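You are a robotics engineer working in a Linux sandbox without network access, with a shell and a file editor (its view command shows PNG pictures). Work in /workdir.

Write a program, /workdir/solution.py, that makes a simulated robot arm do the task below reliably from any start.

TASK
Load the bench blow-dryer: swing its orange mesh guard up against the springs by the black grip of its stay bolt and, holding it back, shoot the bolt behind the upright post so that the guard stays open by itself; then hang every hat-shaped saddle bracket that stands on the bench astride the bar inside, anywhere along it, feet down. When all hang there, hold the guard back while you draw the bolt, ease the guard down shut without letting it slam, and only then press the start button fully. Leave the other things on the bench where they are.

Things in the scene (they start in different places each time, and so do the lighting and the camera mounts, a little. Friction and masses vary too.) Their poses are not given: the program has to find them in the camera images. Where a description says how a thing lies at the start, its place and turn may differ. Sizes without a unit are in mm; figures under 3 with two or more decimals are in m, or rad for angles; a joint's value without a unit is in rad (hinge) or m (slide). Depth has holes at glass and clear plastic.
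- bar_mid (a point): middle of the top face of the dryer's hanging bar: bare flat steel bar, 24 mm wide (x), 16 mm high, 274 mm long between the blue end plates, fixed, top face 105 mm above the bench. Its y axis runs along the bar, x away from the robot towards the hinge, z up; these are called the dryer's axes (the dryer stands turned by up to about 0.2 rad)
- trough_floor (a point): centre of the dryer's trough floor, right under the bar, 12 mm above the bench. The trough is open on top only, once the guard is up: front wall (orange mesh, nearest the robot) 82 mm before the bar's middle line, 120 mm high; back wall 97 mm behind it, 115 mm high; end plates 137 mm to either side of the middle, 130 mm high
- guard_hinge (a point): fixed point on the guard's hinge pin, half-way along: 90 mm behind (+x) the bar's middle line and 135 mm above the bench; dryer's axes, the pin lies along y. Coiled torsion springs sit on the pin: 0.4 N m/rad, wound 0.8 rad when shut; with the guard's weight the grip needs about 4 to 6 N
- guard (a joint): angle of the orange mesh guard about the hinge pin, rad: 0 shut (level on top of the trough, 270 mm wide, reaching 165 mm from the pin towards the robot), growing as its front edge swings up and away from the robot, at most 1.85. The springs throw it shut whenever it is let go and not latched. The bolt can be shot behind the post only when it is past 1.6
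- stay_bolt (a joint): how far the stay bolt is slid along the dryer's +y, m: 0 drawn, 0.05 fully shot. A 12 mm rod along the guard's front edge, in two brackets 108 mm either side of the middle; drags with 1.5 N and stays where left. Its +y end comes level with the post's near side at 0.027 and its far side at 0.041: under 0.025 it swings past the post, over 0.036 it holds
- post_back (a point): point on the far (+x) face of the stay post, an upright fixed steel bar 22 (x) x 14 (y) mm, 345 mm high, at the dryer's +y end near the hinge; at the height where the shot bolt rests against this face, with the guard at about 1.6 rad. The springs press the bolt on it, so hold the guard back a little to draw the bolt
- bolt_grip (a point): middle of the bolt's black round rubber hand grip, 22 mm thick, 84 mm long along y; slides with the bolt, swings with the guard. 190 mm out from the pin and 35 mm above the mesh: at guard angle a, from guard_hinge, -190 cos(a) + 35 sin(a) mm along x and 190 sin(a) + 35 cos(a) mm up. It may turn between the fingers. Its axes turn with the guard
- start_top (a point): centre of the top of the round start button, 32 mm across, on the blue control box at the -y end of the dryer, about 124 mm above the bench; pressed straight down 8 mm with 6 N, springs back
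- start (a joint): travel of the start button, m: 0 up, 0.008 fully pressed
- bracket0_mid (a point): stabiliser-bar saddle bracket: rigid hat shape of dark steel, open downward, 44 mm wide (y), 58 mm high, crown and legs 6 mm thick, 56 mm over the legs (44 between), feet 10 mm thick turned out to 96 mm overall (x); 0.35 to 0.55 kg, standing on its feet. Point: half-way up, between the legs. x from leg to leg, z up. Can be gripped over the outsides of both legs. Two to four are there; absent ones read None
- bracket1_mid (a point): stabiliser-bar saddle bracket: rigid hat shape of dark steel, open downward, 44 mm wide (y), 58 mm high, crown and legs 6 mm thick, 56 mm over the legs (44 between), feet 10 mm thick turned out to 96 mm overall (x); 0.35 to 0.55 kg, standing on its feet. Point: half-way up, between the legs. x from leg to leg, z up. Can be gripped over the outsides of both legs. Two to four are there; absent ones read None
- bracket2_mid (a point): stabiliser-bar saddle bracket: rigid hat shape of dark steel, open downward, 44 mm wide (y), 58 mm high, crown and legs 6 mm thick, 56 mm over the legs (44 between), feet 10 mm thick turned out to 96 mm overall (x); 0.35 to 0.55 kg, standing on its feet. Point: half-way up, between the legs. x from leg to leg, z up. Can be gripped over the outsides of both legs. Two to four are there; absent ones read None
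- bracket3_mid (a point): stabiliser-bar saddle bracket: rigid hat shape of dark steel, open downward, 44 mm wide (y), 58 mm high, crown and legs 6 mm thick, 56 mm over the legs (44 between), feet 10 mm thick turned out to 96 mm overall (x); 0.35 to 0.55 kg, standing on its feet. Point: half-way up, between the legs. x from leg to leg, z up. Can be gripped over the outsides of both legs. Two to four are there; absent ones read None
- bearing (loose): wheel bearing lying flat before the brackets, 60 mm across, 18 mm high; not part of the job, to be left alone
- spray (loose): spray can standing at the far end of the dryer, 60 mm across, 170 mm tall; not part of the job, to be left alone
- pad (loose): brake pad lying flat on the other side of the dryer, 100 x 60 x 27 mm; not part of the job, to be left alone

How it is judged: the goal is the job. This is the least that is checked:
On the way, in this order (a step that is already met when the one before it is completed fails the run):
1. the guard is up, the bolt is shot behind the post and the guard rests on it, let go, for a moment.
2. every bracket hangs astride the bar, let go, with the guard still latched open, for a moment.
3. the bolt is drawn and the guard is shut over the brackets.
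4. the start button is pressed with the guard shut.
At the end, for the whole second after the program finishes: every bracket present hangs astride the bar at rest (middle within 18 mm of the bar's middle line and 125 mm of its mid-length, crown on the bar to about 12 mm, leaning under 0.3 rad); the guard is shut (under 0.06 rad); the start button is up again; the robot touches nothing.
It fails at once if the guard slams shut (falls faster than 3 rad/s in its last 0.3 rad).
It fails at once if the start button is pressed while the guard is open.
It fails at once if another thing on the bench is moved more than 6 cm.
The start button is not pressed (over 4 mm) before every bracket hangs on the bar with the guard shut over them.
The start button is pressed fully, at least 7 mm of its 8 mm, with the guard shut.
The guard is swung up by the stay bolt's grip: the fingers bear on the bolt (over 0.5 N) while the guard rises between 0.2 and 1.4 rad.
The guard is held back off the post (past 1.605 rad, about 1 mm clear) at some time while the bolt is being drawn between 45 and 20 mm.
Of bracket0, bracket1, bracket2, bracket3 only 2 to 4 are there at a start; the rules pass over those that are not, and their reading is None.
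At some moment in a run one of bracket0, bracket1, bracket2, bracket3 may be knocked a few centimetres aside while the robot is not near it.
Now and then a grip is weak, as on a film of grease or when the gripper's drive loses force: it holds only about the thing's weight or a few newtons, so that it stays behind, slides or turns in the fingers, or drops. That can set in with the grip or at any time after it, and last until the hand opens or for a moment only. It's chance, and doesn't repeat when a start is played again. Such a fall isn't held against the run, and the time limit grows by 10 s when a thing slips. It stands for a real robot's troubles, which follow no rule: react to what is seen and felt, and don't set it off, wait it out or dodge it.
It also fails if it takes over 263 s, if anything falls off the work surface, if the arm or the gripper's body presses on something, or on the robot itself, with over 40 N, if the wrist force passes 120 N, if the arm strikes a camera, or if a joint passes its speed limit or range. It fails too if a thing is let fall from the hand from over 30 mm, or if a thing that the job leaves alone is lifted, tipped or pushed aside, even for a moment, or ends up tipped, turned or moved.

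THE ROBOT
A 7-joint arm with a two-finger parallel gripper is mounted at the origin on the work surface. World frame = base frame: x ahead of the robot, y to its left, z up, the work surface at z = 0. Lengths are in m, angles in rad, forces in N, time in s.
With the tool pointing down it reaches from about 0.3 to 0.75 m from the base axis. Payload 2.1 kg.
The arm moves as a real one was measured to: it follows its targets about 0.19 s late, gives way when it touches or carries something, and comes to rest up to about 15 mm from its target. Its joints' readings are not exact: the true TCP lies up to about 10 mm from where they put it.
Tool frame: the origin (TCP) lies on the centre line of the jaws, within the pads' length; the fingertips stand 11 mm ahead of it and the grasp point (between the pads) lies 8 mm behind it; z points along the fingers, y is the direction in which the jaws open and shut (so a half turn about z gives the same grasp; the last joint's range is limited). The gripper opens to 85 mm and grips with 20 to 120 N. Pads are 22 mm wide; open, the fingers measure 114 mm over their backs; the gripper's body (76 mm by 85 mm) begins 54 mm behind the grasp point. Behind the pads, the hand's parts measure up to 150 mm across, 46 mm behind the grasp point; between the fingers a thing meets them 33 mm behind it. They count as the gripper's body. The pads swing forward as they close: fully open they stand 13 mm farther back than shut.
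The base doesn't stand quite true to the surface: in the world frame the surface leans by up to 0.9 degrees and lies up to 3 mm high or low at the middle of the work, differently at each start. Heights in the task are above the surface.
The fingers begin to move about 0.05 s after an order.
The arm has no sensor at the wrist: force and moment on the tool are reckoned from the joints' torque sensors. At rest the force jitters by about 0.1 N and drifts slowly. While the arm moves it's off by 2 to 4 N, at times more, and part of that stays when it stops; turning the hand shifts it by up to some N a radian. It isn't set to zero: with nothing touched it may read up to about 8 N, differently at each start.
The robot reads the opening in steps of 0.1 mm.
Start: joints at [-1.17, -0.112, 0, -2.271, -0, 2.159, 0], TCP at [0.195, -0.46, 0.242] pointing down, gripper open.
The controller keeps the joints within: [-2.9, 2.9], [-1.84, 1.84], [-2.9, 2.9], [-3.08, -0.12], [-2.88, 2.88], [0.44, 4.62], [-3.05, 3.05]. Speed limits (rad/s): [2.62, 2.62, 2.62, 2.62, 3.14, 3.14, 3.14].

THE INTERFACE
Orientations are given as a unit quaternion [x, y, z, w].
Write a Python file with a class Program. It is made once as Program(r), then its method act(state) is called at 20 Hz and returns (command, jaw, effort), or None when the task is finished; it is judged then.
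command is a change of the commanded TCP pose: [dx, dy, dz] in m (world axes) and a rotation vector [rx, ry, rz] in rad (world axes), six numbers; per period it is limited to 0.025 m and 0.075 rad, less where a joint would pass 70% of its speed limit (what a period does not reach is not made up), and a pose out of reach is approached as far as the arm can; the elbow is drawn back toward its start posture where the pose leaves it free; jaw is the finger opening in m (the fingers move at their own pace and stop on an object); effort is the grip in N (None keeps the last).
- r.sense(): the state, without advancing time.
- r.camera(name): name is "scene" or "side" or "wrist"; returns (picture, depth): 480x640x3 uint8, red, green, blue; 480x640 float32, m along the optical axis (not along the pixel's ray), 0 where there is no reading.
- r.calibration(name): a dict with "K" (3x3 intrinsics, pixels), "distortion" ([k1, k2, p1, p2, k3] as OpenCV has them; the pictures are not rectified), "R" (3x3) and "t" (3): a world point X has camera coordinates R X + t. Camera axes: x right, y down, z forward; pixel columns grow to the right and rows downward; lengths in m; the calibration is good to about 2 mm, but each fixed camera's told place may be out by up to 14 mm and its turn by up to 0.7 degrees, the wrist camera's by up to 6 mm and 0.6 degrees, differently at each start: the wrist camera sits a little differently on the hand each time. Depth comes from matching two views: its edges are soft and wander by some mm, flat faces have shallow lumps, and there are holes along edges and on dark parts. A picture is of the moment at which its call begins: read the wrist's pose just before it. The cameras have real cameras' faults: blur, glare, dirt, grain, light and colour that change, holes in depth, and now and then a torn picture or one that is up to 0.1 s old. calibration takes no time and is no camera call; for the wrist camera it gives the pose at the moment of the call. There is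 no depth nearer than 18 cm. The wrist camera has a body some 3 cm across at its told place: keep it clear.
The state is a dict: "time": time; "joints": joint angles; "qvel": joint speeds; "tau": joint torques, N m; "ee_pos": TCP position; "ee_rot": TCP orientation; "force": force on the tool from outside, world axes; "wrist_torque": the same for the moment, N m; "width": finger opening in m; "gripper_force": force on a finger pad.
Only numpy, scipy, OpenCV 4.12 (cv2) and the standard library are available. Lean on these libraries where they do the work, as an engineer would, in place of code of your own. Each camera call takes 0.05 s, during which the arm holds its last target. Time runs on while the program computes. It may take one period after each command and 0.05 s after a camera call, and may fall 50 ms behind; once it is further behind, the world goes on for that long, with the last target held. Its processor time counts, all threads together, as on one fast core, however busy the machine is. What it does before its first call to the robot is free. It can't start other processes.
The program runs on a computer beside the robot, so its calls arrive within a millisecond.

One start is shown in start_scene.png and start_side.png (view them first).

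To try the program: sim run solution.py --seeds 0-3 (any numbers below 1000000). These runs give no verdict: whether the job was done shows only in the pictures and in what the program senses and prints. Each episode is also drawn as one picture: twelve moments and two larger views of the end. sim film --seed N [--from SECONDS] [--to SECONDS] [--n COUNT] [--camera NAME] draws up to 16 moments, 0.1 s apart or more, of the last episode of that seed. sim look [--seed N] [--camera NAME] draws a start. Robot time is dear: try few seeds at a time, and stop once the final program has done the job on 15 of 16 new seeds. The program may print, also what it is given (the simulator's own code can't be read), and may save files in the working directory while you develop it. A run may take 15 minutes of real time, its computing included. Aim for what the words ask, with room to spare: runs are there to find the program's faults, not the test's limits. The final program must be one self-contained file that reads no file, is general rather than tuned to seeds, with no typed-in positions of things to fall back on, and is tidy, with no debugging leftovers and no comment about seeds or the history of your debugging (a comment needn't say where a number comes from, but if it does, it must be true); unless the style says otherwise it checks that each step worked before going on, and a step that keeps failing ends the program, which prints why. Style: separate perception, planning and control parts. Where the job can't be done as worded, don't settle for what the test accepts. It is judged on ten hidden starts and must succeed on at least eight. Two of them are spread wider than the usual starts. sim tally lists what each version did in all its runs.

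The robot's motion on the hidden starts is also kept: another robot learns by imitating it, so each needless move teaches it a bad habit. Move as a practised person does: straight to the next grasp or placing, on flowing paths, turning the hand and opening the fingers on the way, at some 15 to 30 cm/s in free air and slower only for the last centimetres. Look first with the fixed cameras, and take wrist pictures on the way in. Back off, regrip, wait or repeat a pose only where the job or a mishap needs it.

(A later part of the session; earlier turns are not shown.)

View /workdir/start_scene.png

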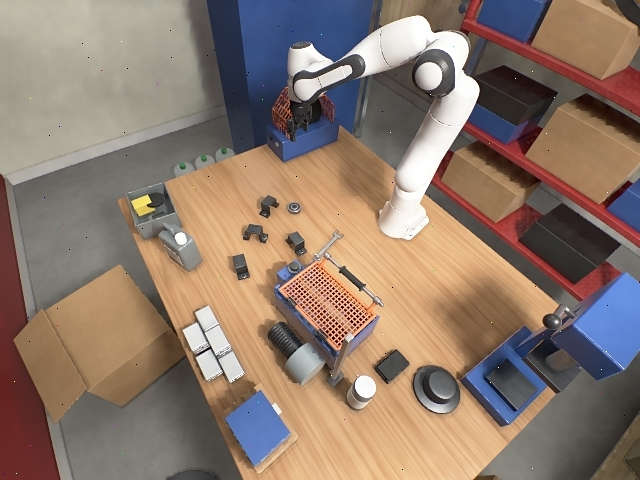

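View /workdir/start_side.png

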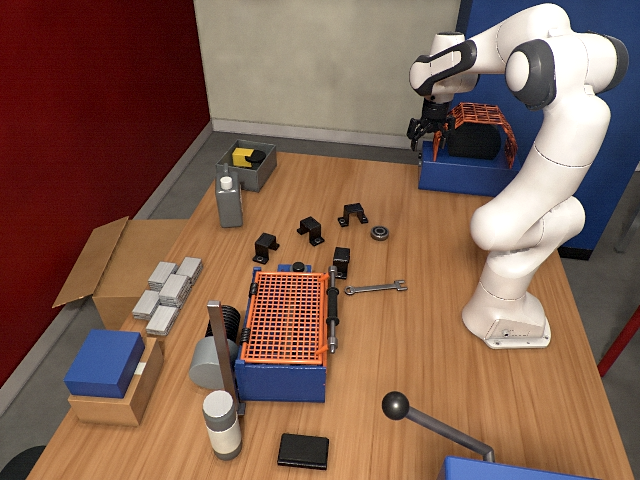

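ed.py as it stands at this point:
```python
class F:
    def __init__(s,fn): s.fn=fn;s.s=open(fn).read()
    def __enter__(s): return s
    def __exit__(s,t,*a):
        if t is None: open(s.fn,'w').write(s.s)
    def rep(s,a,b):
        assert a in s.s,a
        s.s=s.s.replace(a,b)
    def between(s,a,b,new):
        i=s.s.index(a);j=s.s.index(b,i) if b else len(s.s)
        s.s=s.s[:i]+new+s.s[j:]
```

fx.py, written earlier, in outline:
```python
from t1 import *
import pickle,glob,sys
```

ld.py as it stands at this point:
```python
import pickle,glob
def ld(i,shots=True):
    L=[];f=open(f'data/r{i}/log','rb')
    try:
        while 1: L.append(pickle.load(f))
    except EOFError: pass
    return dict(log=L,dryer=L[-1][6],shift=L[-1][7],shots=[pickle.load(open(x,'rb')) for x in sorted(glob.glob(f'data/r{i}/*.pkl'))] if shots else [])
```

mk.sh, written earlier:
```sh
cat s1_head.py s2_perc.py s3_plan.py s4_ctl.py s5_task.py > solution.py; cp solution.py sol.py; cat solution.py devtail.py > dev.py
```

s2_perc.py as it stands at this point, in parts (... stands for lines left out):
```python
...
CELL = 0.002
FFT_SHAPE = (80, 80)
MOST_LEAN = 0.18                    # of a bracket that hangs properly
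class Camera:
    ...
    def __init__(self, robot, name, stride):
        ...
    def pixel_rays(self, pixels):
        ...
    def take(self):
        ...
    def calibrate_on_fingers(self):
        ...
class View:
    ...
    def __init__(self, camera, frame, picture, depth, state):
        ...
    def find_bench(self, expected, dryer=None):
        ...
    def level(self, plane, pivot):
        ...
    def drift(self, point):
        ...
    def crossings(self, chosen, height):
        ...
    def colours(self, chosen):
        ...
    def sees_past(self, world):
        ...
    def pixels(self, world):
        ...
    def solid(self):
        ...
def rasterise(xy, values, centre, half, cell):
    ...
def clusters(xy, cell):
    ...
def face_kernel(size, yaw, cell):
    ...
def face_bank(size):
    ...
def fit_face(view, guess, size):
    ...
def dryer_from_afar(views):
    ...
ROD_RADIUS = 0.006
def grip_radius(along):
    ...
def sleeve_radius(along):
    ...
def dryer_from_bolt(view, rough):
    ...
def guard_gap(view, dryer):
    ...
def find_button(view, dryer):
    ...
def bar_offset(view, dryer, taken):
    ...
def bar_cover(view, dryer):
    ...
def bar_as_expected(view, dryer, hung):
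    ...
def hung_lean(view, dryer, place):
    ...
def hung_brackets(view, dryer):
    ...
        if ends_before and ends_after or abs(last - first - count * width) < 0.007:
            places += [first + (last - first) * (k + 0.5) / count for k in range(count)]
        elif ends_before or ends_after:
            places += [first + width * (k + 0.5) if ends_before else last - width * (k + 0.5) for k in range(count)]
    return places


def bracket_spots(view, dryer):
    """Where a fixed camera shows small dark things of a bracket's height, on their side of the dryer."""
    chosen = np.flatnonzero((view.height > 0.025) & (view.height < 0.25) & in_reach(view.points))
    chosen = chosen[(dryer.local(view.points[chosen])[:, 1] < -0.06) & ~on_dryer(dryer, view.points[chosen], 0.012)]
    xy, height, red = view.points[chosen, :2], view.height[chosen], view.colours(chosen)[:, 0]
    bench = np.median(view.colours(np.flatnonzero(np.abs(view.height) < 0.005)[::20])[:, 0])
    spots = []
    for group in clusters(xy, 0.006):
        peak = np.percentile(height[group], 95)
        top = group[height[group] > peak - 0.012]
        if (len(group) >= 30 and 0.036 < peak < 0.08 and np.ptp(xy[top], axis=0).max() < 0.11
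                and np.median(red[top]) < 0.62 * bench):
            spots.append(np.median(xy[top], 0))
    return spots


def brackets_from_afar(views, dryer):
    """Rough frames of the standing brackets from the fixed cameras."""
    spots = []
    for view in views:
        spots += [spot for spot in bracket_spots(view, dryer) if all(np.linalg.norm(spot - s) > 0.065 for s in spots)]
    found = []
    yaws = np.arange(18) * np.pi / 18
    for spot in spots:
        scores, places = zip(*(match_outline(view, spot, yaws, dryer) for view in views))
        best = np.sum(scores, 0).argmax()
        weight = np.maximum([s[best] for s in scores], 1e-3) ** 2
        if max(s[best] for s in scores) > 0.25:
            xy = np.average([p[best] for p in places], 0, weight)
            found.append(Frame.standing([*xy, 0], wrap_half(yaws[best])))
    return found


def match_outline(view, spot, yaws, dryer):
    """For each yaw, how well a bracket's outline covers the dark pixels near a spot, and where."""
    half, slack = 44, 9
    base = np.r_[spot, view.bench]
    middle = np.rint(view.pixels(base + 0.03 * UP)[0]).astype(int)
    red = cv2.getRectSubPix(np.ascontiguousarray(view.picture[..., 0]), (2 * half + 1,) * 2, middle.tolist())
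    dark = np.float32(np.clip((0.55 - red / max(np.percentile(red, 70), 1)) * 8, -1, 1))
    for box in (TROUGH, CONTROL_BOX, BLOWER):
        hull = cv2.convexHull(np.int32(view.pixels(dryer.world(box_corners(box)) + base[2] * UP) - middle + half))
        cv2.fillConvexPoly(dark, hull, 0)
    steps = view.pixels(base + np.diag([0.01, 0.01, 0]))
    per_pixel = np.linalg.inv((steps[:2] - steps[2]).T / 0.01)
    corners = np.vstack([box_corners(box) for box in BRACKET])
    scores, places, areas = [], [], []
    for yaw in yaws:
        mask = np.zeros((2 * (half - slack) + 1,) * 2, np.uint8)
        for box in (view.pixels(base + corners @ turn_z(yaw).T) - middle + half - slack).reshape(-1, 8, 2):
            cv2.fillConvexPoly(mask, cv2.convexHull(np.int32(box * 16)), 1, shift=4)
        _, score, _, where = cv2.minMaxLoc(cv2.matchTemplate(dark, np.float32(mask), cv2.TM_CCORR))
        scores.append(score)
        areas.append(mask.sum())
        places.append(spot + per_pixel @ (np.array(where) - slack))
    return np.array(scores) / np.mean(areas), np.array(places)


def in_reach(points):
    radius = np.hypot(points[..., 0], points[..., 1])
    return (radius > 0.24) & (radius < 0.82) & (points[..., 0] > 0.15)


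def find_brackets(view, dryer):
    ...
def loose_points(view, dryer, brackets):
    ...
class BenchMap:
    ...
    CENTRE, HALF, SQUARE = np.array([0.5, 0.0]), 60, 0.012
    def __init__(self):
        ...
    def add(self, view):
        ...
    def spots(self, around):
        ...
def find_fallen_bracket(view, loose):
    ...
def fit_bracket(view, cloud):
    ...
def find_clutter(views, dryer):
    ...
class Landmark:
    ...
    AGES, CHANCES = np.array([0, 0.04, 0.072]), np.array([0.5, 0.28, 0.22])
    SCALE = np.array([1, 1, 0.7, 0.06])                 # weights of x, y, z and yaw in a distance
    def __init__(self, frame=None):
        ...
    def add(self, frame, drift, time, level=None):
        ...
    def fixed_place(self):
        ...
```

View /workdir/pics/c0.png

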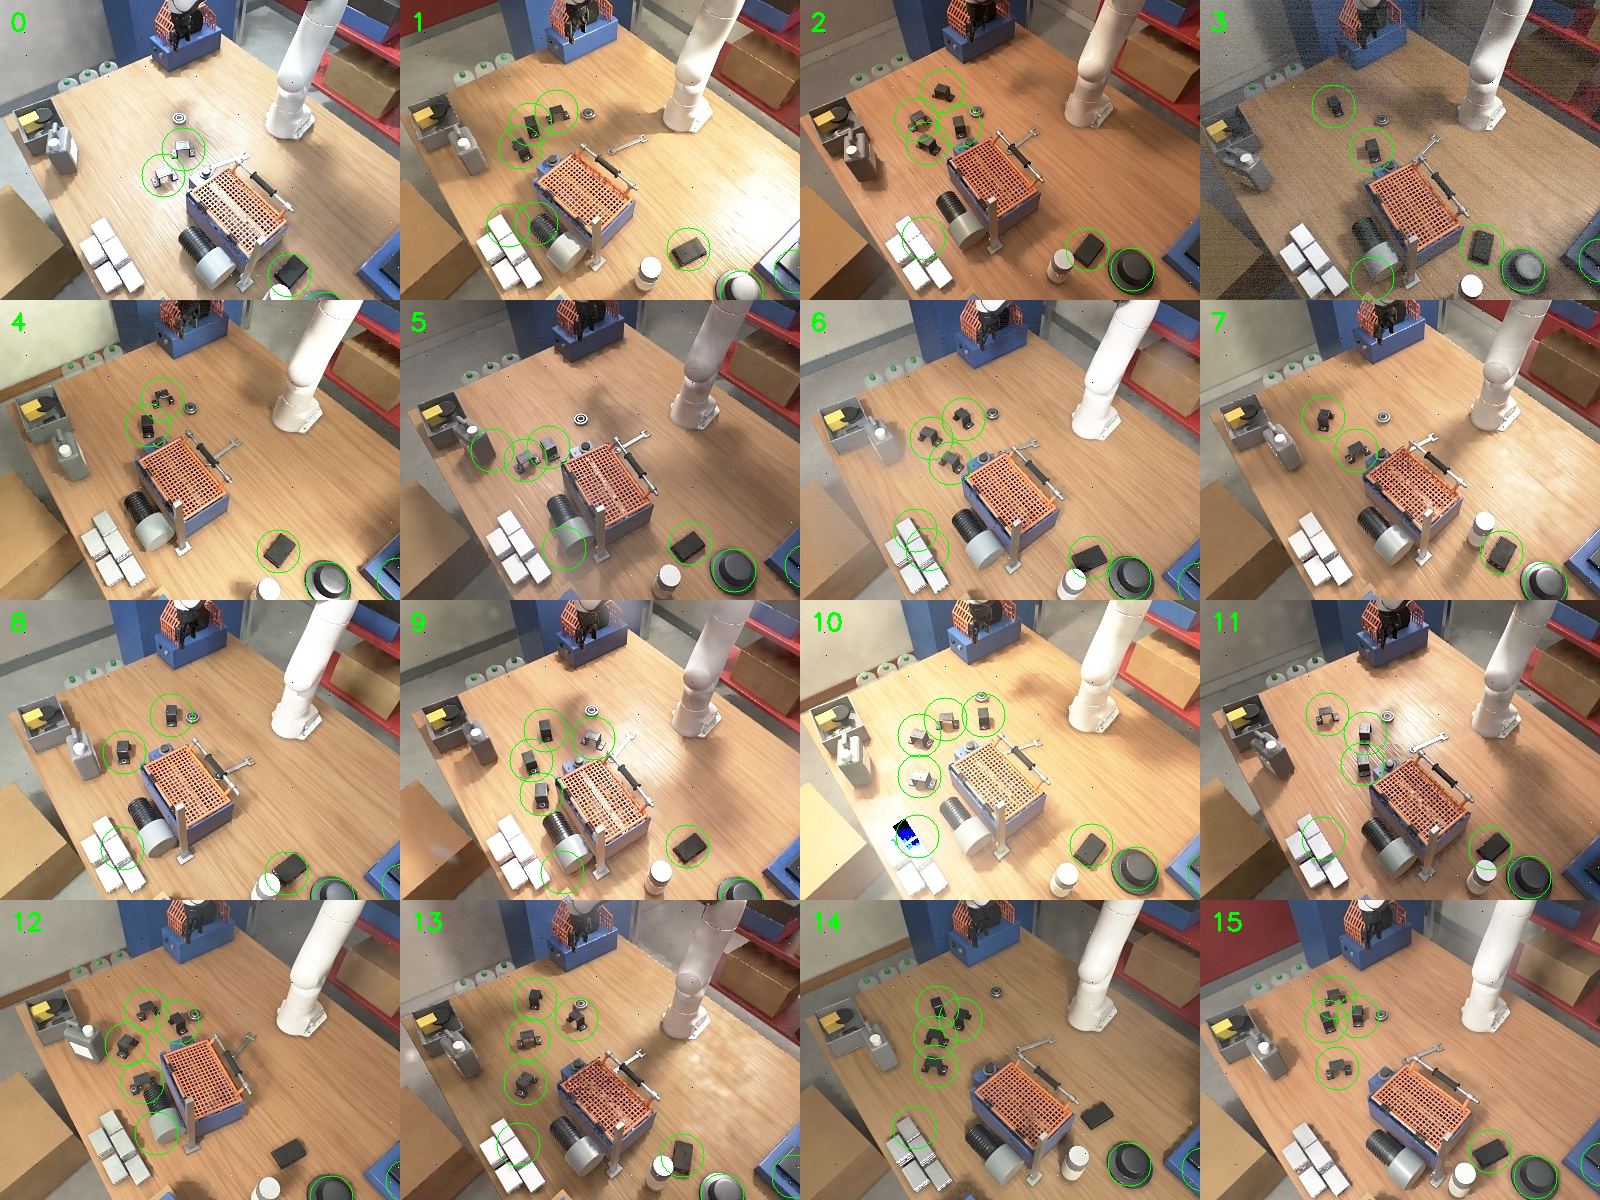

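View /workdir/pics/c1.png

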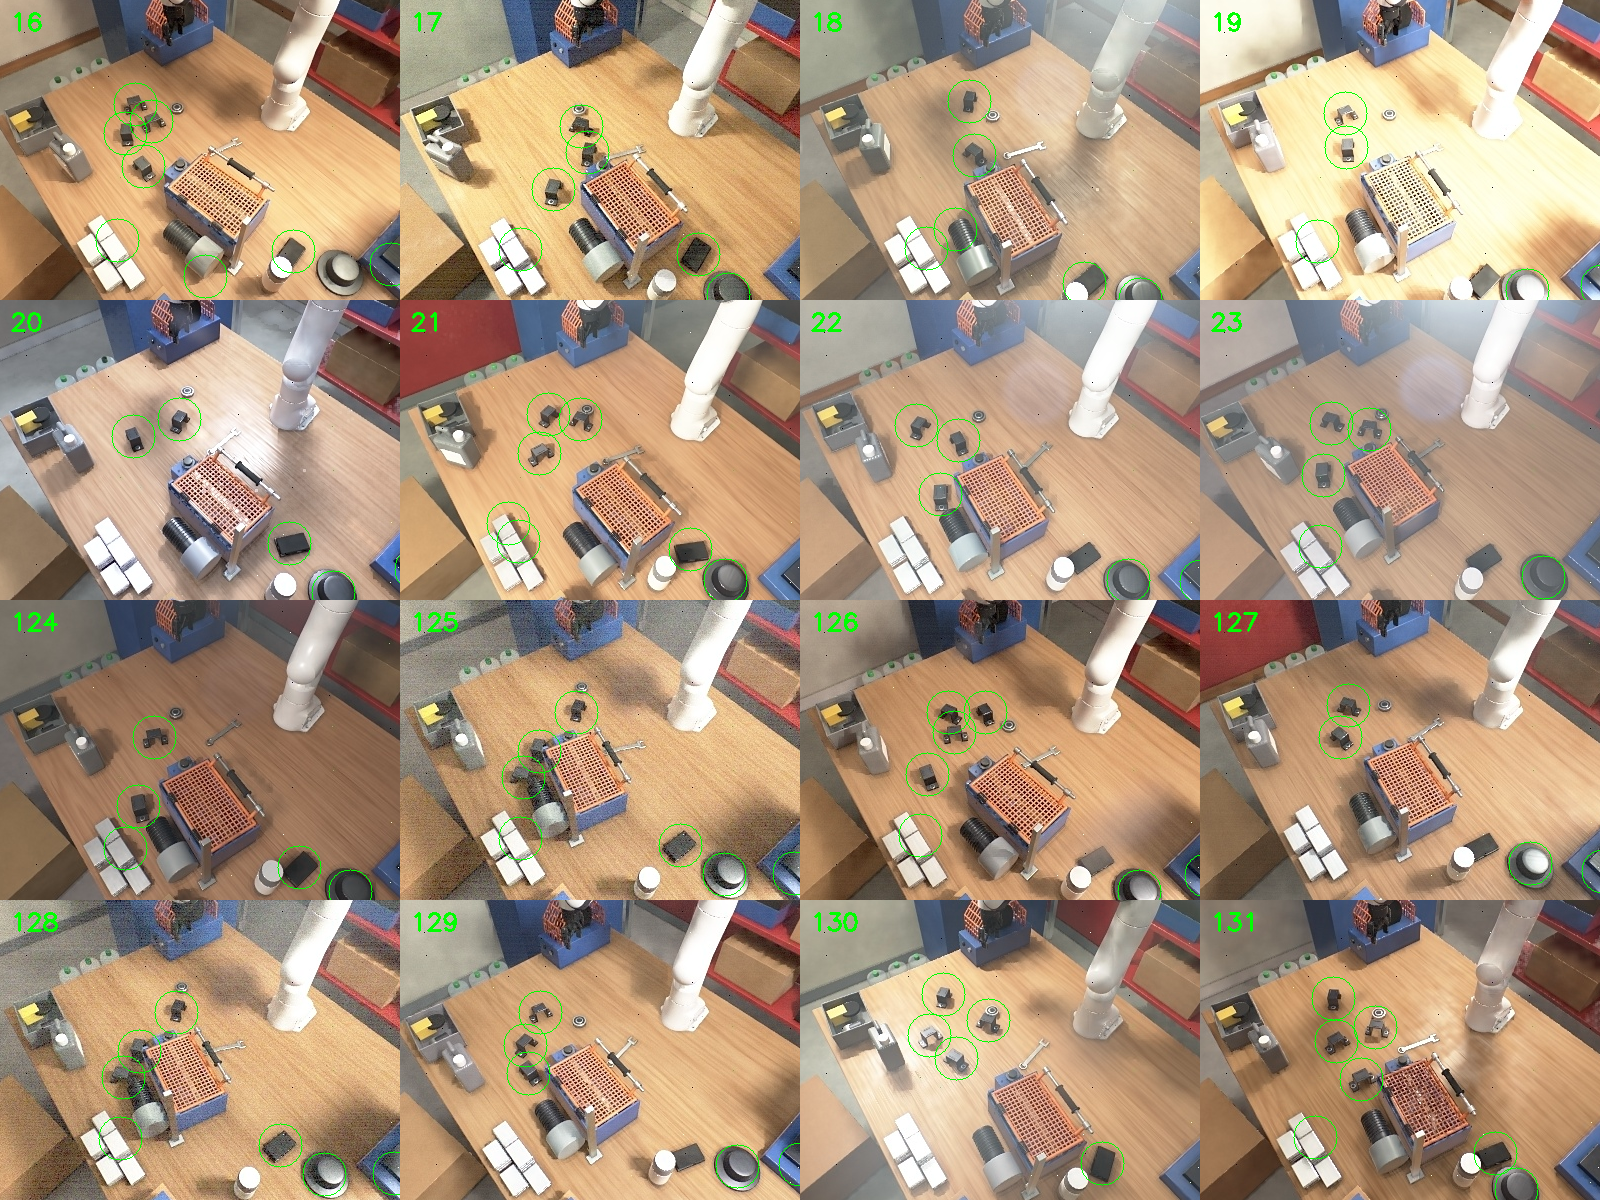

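```bash
cd /workdir && python3 - <<'E'
from ed import F
with F('s2_perc.py') as f:
    f.between('def bracket_spots(','def brackets_from_afar(','''def bracket_spots(view, dryer):
    """Where a fixed camera shows lone things of a bracket's height and size, on their side of the dryer."""
    pts = np.c_[view.points[:, :2], view.height][(view.height > 0.025) & (view.height < 0.25)]
    pts = pts[(np.abs(pts[:, :2]).max(1) < 1.0) & ~on_dryer(dryer, pts, 0.012)]
    spots = []
    for group in clusters(pts[:, :2], 0.006):
        if len(group) < 45:
            continue
        peak = np.percentile(pts[group, 2], 95)
        top = pts[group][pts[group, 2] > peak - 0.012]
        middle = np.median(top, 0)
        if (0.036 < peak < 0.078 and 0.025 < np.ptp(top[:, :2], axis=0).max() < 0.12
                and np.ptp(pts[group, :2], axis=0).max() < 0.15 and in_reach(middle) and dryer.local(middle)[1] < -0.06):
            spots.append(middle[:2])
    return spots


''')
    f.rep('''        if max(s[best] for s in scores) > 0.25:
            xy = np.average([p[best] for p in places], 0, weight)
            found.append(Frame.standing([*xy, 0], wrap_half(yaws[best])))
''','''        xy = np.average([p[best] for p in places], 0, weight) if max(s[best] for s in scores) > 0.25 else spot
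        found.append(Frame.standing([*xy, 0], wrap_half(yaws[best])))
''')
    f.rep('covers the dark pixels near a spot','covers the dark or grey pixels near a spot')
    f.rep('''    red = cv2.getRectSubPix(np.ascontiguousarray(view.picture[..., 0]), (2 * half + 1,) * 2, middle.tolist())
    dark = np.float32(np.clip((0.55 - red / max(np.percentile(red, 70), 1)) * 8, -1, 1))
''','''    patch = cv2.getRectSubPix(view.picture, (2 * half + 1,) * 2, middle.tolist(), patchType=cv2.CV_32F)
    red, _, blue = cv2.split(cv2.GaussianBlur(patch, (3, 3), 0.7) + 4)
    tint = 1 - blue / red
    dark = (0.45 - red / np.percentile(red, 70)) * 8
    grey = (0.55 - tint / max(np.median(tint), 0.1)) * 4
    steel = np.float32(np.clip(np.maximum(dark, grey), -1, 1))
''')
    f.rep('cv2.fillConvexPoly(dark, hull, 0)','cv2.fillConvexPoly(steel, hull, 0)')
    f.rep('cv2.matchTemplate(dark,','cv2.matchTemplate(steel,')
    f.rep('(radius < 0.82)','(radius < 0.80)')
E
sh mk.sh; cat > fy.py <<'E'
from fx import *
from ld import ld
ims=[];S={}
for i in list(range(24))+[124,125,126,127,129,130,131]:
    V,D=fixed(i);B=brackets_from_afar(V,D);S[i]=(D,B,find_clutter(V,D))
    print(i,[len(bracket_spots(v,D)) for v in V],[np.r_[D.local(b.origin)[:2],b.yaw].round(2).tolist() for b in B])
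    if i>100:
        T={}
        for l in ld(i-100,False)['log']:
            for o,y,c in l[9]:
                if c>0:T[tuple(np.round(o[:2],1))]=(o,y)
        print('     err',[np.r_[(b.origin-o)[:2]*1e3,wrap_half(b.yaw-y)*100].round(0).tolist() for b in B for o,y in T.values() if np.linalg.norm((b.origin-o)[:2])<.04])
    v=V[0];im=cv2.resize(v.picture[...,::-1],None,fx=2,fy=2)
    for b in B:
        for box in BRACKET[[0,3,4]]:
            cv2.polylines(im,[cv2.convexHull(np.int32(2*v.pixels(b.world(box_corners(box))+v.bench*UP)))],True,(0,255,0))
    im=im[350:640,390:650].copy();cv2.putText(im,str(i),(5,20),0,.6,(0,255,0),2);ims.append(im)
pickle.dump(S,open('data/starts.pkl','wb'))
while len(ims)%7:ims.append(im*0)
cv2.imwrite('pics/c0.png',np.vstack([np.hstack(ims[i:i+7]) for i in range(0,len(ims),7)]))
E
python3 fy.py
```

View /workdir/pics/c0.png

```text
0 [2, 2] [[-0.04, -0.36, -0.52], [0.09, -0.3, -0.17]]
1 [3, 3] [[-0.23, -0.35, -0.35], [-0.12, -0.39, 1.22], [-0.01, -0.34, -1.57]]
2 [4, 4] [[-0.1, -0.54, -1.22], [-0.06, -0.32, 1.22], [0.06, -0.46, 0.0], [0.09, -0.32, -1.22]]
3 [2, 2] [[-0.02, -0.64, 1.4], [-0.02, -0.32, 1.22]]
4 [2, 2] [[-0.18, -0.41, -0.17], [-0.05, -0.32, 1.22]]
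5 [2, 2] [[0.08, -0.31, 1.4], [0.19, -0.3, 0.17]]
6 [3, 3] [[-0.11, -0.46, -1.57], [0.06, -0.46, -1.22], [0.07, -0.28, -1.4]]
7 [2, 2] [[0.01, -0.29, -0.7], [-0.01, -0.53, 0.7]]
8 [2, 2] [[-0.16, -0.38, 1.05], [0.11, -0.32, 1.05]]
9 [4, 4] [[-0.15, -0.28, -1.05], [-0.02, -0.44, 1.22], [0.11, -0.34, 1.4], [0.15, -0.18, 1.22]]
10 [4, 4] [[-0.16, -0.32, 1.05], [-0.02, -0.4, -0.52], [0.11, -0.39, -1.05], [0.19, -0.21, -1.05]]
11 [3, 3] [[-0.06, -0.41, 1.05], [0.02, -0.59, -0.17], [0.03, -0.29, 1.22]]
12 [4, 4] [[-0.03, -0.33, -1.57], [0.05, -0.45, 0.0], [0.19, -0.31, 0.35], [0.2, -0.11, -0.87]]
13 [4, 4] [[-0.18, -0.42, -1.57], [-0.11, -0.64, 1.05], [0.05, -0.45, -0.35], [0.16, -0.28, 0.35]]
14 [4, 4] [[-0.13, -0.5, 0.7], [-0.1, -0.62, 1.4], [0.02, -0.49, -1.05], [0.1, -0.38, -0.87]]
15 [4, 4] [[-0.2, -0.65, -0.35], [-0.19, -0.49, 0.87], [-0.08, -0.57, 1.22], [0.06, -0.35, -0.35]]
16 [4, 4] [[-0.14, -0.58, -0.35], [-0.12, -0.45, -0.35], [-0.01, -0.49, 1.05], [0.06, -0.31, -1.57]]
17 [3, 3] [[-0.07, -0.43, -1.05], [-0.02, -0.29, 0.87], [0.17, -0.23, 0.7]]
18 [2, 2] [[-0.15, -0.57, 0.87], [-0.03, -0.31, -1.4]]
19 [2, 2] [[-0.0, -0.52, 0.0], [0.07, -0.35, 1.22]]
20 [2, 2] [[-0.14, -0.4, 0.52], [0.05, -0.45, 1.4]]
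21 [3, 3] [[-0.12, -0.45, -1.05], [-0.03, -0.55, 0.35], [0.1, -0.39, 0.0]]
22 [3, 3] [[-0.01, -0.33, 1.4], [0.1, -0.49, 0.52], [0.16, -0.15, 1.05]]
23 [3, 3] [[-0.1, -0.31, -1.05], [0.01, -0.44, -1.22], [0.15, -0.23, 1.05]]
124 [2, 2] [[0.0, -0.39, -0.52], [0.18, -0.15, 1.22]]
     err [[-3.0, 13.0, -156.0], [-7.0, 24.0, 4.0]]
125 [3, 2] [[-0.14, -0.34, 0.7], [0.08, -0.23, 0.52], [0.19, -0.14, -1.05]]
     err [[-5.0, 10.0, 8.0], [-16.0, 18.0, -19.0], [-10.0, 10.0, -30.0], [-14.0, 17.0, -26.0]]
126 [4, 4] [[-0.2, -0.41, -1.57], [-0.09, -0.51, -1.22], [-0.04, -0.4, -0.52], [0.15, -0.32, 1.4]]
     err [[3.0, 16.0, 13.0], [0.0, 14.0, -8.0], [2.0, 14.0, -5.0], [1.0, 15.0, 5.0], [-1.0, 19.0, 4.0]]
127 [2, 2] [[-0.0, -0.48, -1.22], [0.1, -0.35, -1.4]]
     err [[-8.0, 24.0, -3.0]]
129 [3, 2] [[-0.06, -0.48, -0.35], [0.08, -0.36, 0.17], [0.14, -0.23, -1.4]]
     err [[-10.0, -1.0, -15.0], [-8.0, 5.0, -10.0], [-8.0, 7.0, 17.0]]
130 [4, 4] [[-0.09, -0.49, -1.05], [0.01, -0.72, 0.87], [0.11, -0.38, -1.4], [0.15, -0.55, 0.17]]
     err [[10.0, 10.0, -3.0], [2.0, 10.0, -18.0], [9.0, 8.0, 11.0]]
131 [4, 4] [[-0.0, -0.41, -0.7], [0.09, -0.66, 0.87], [0.15, -0.43, 0.17], [0.13, -0.21, -0.35]]
     err [[14.0, 5.0, 12.0], [15.0, 7.0, 0.0], [-3.0, -1.0, 16.0], [1.0, 6.0, -16.0], [-1.0, 10.0, -20.0]]
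```

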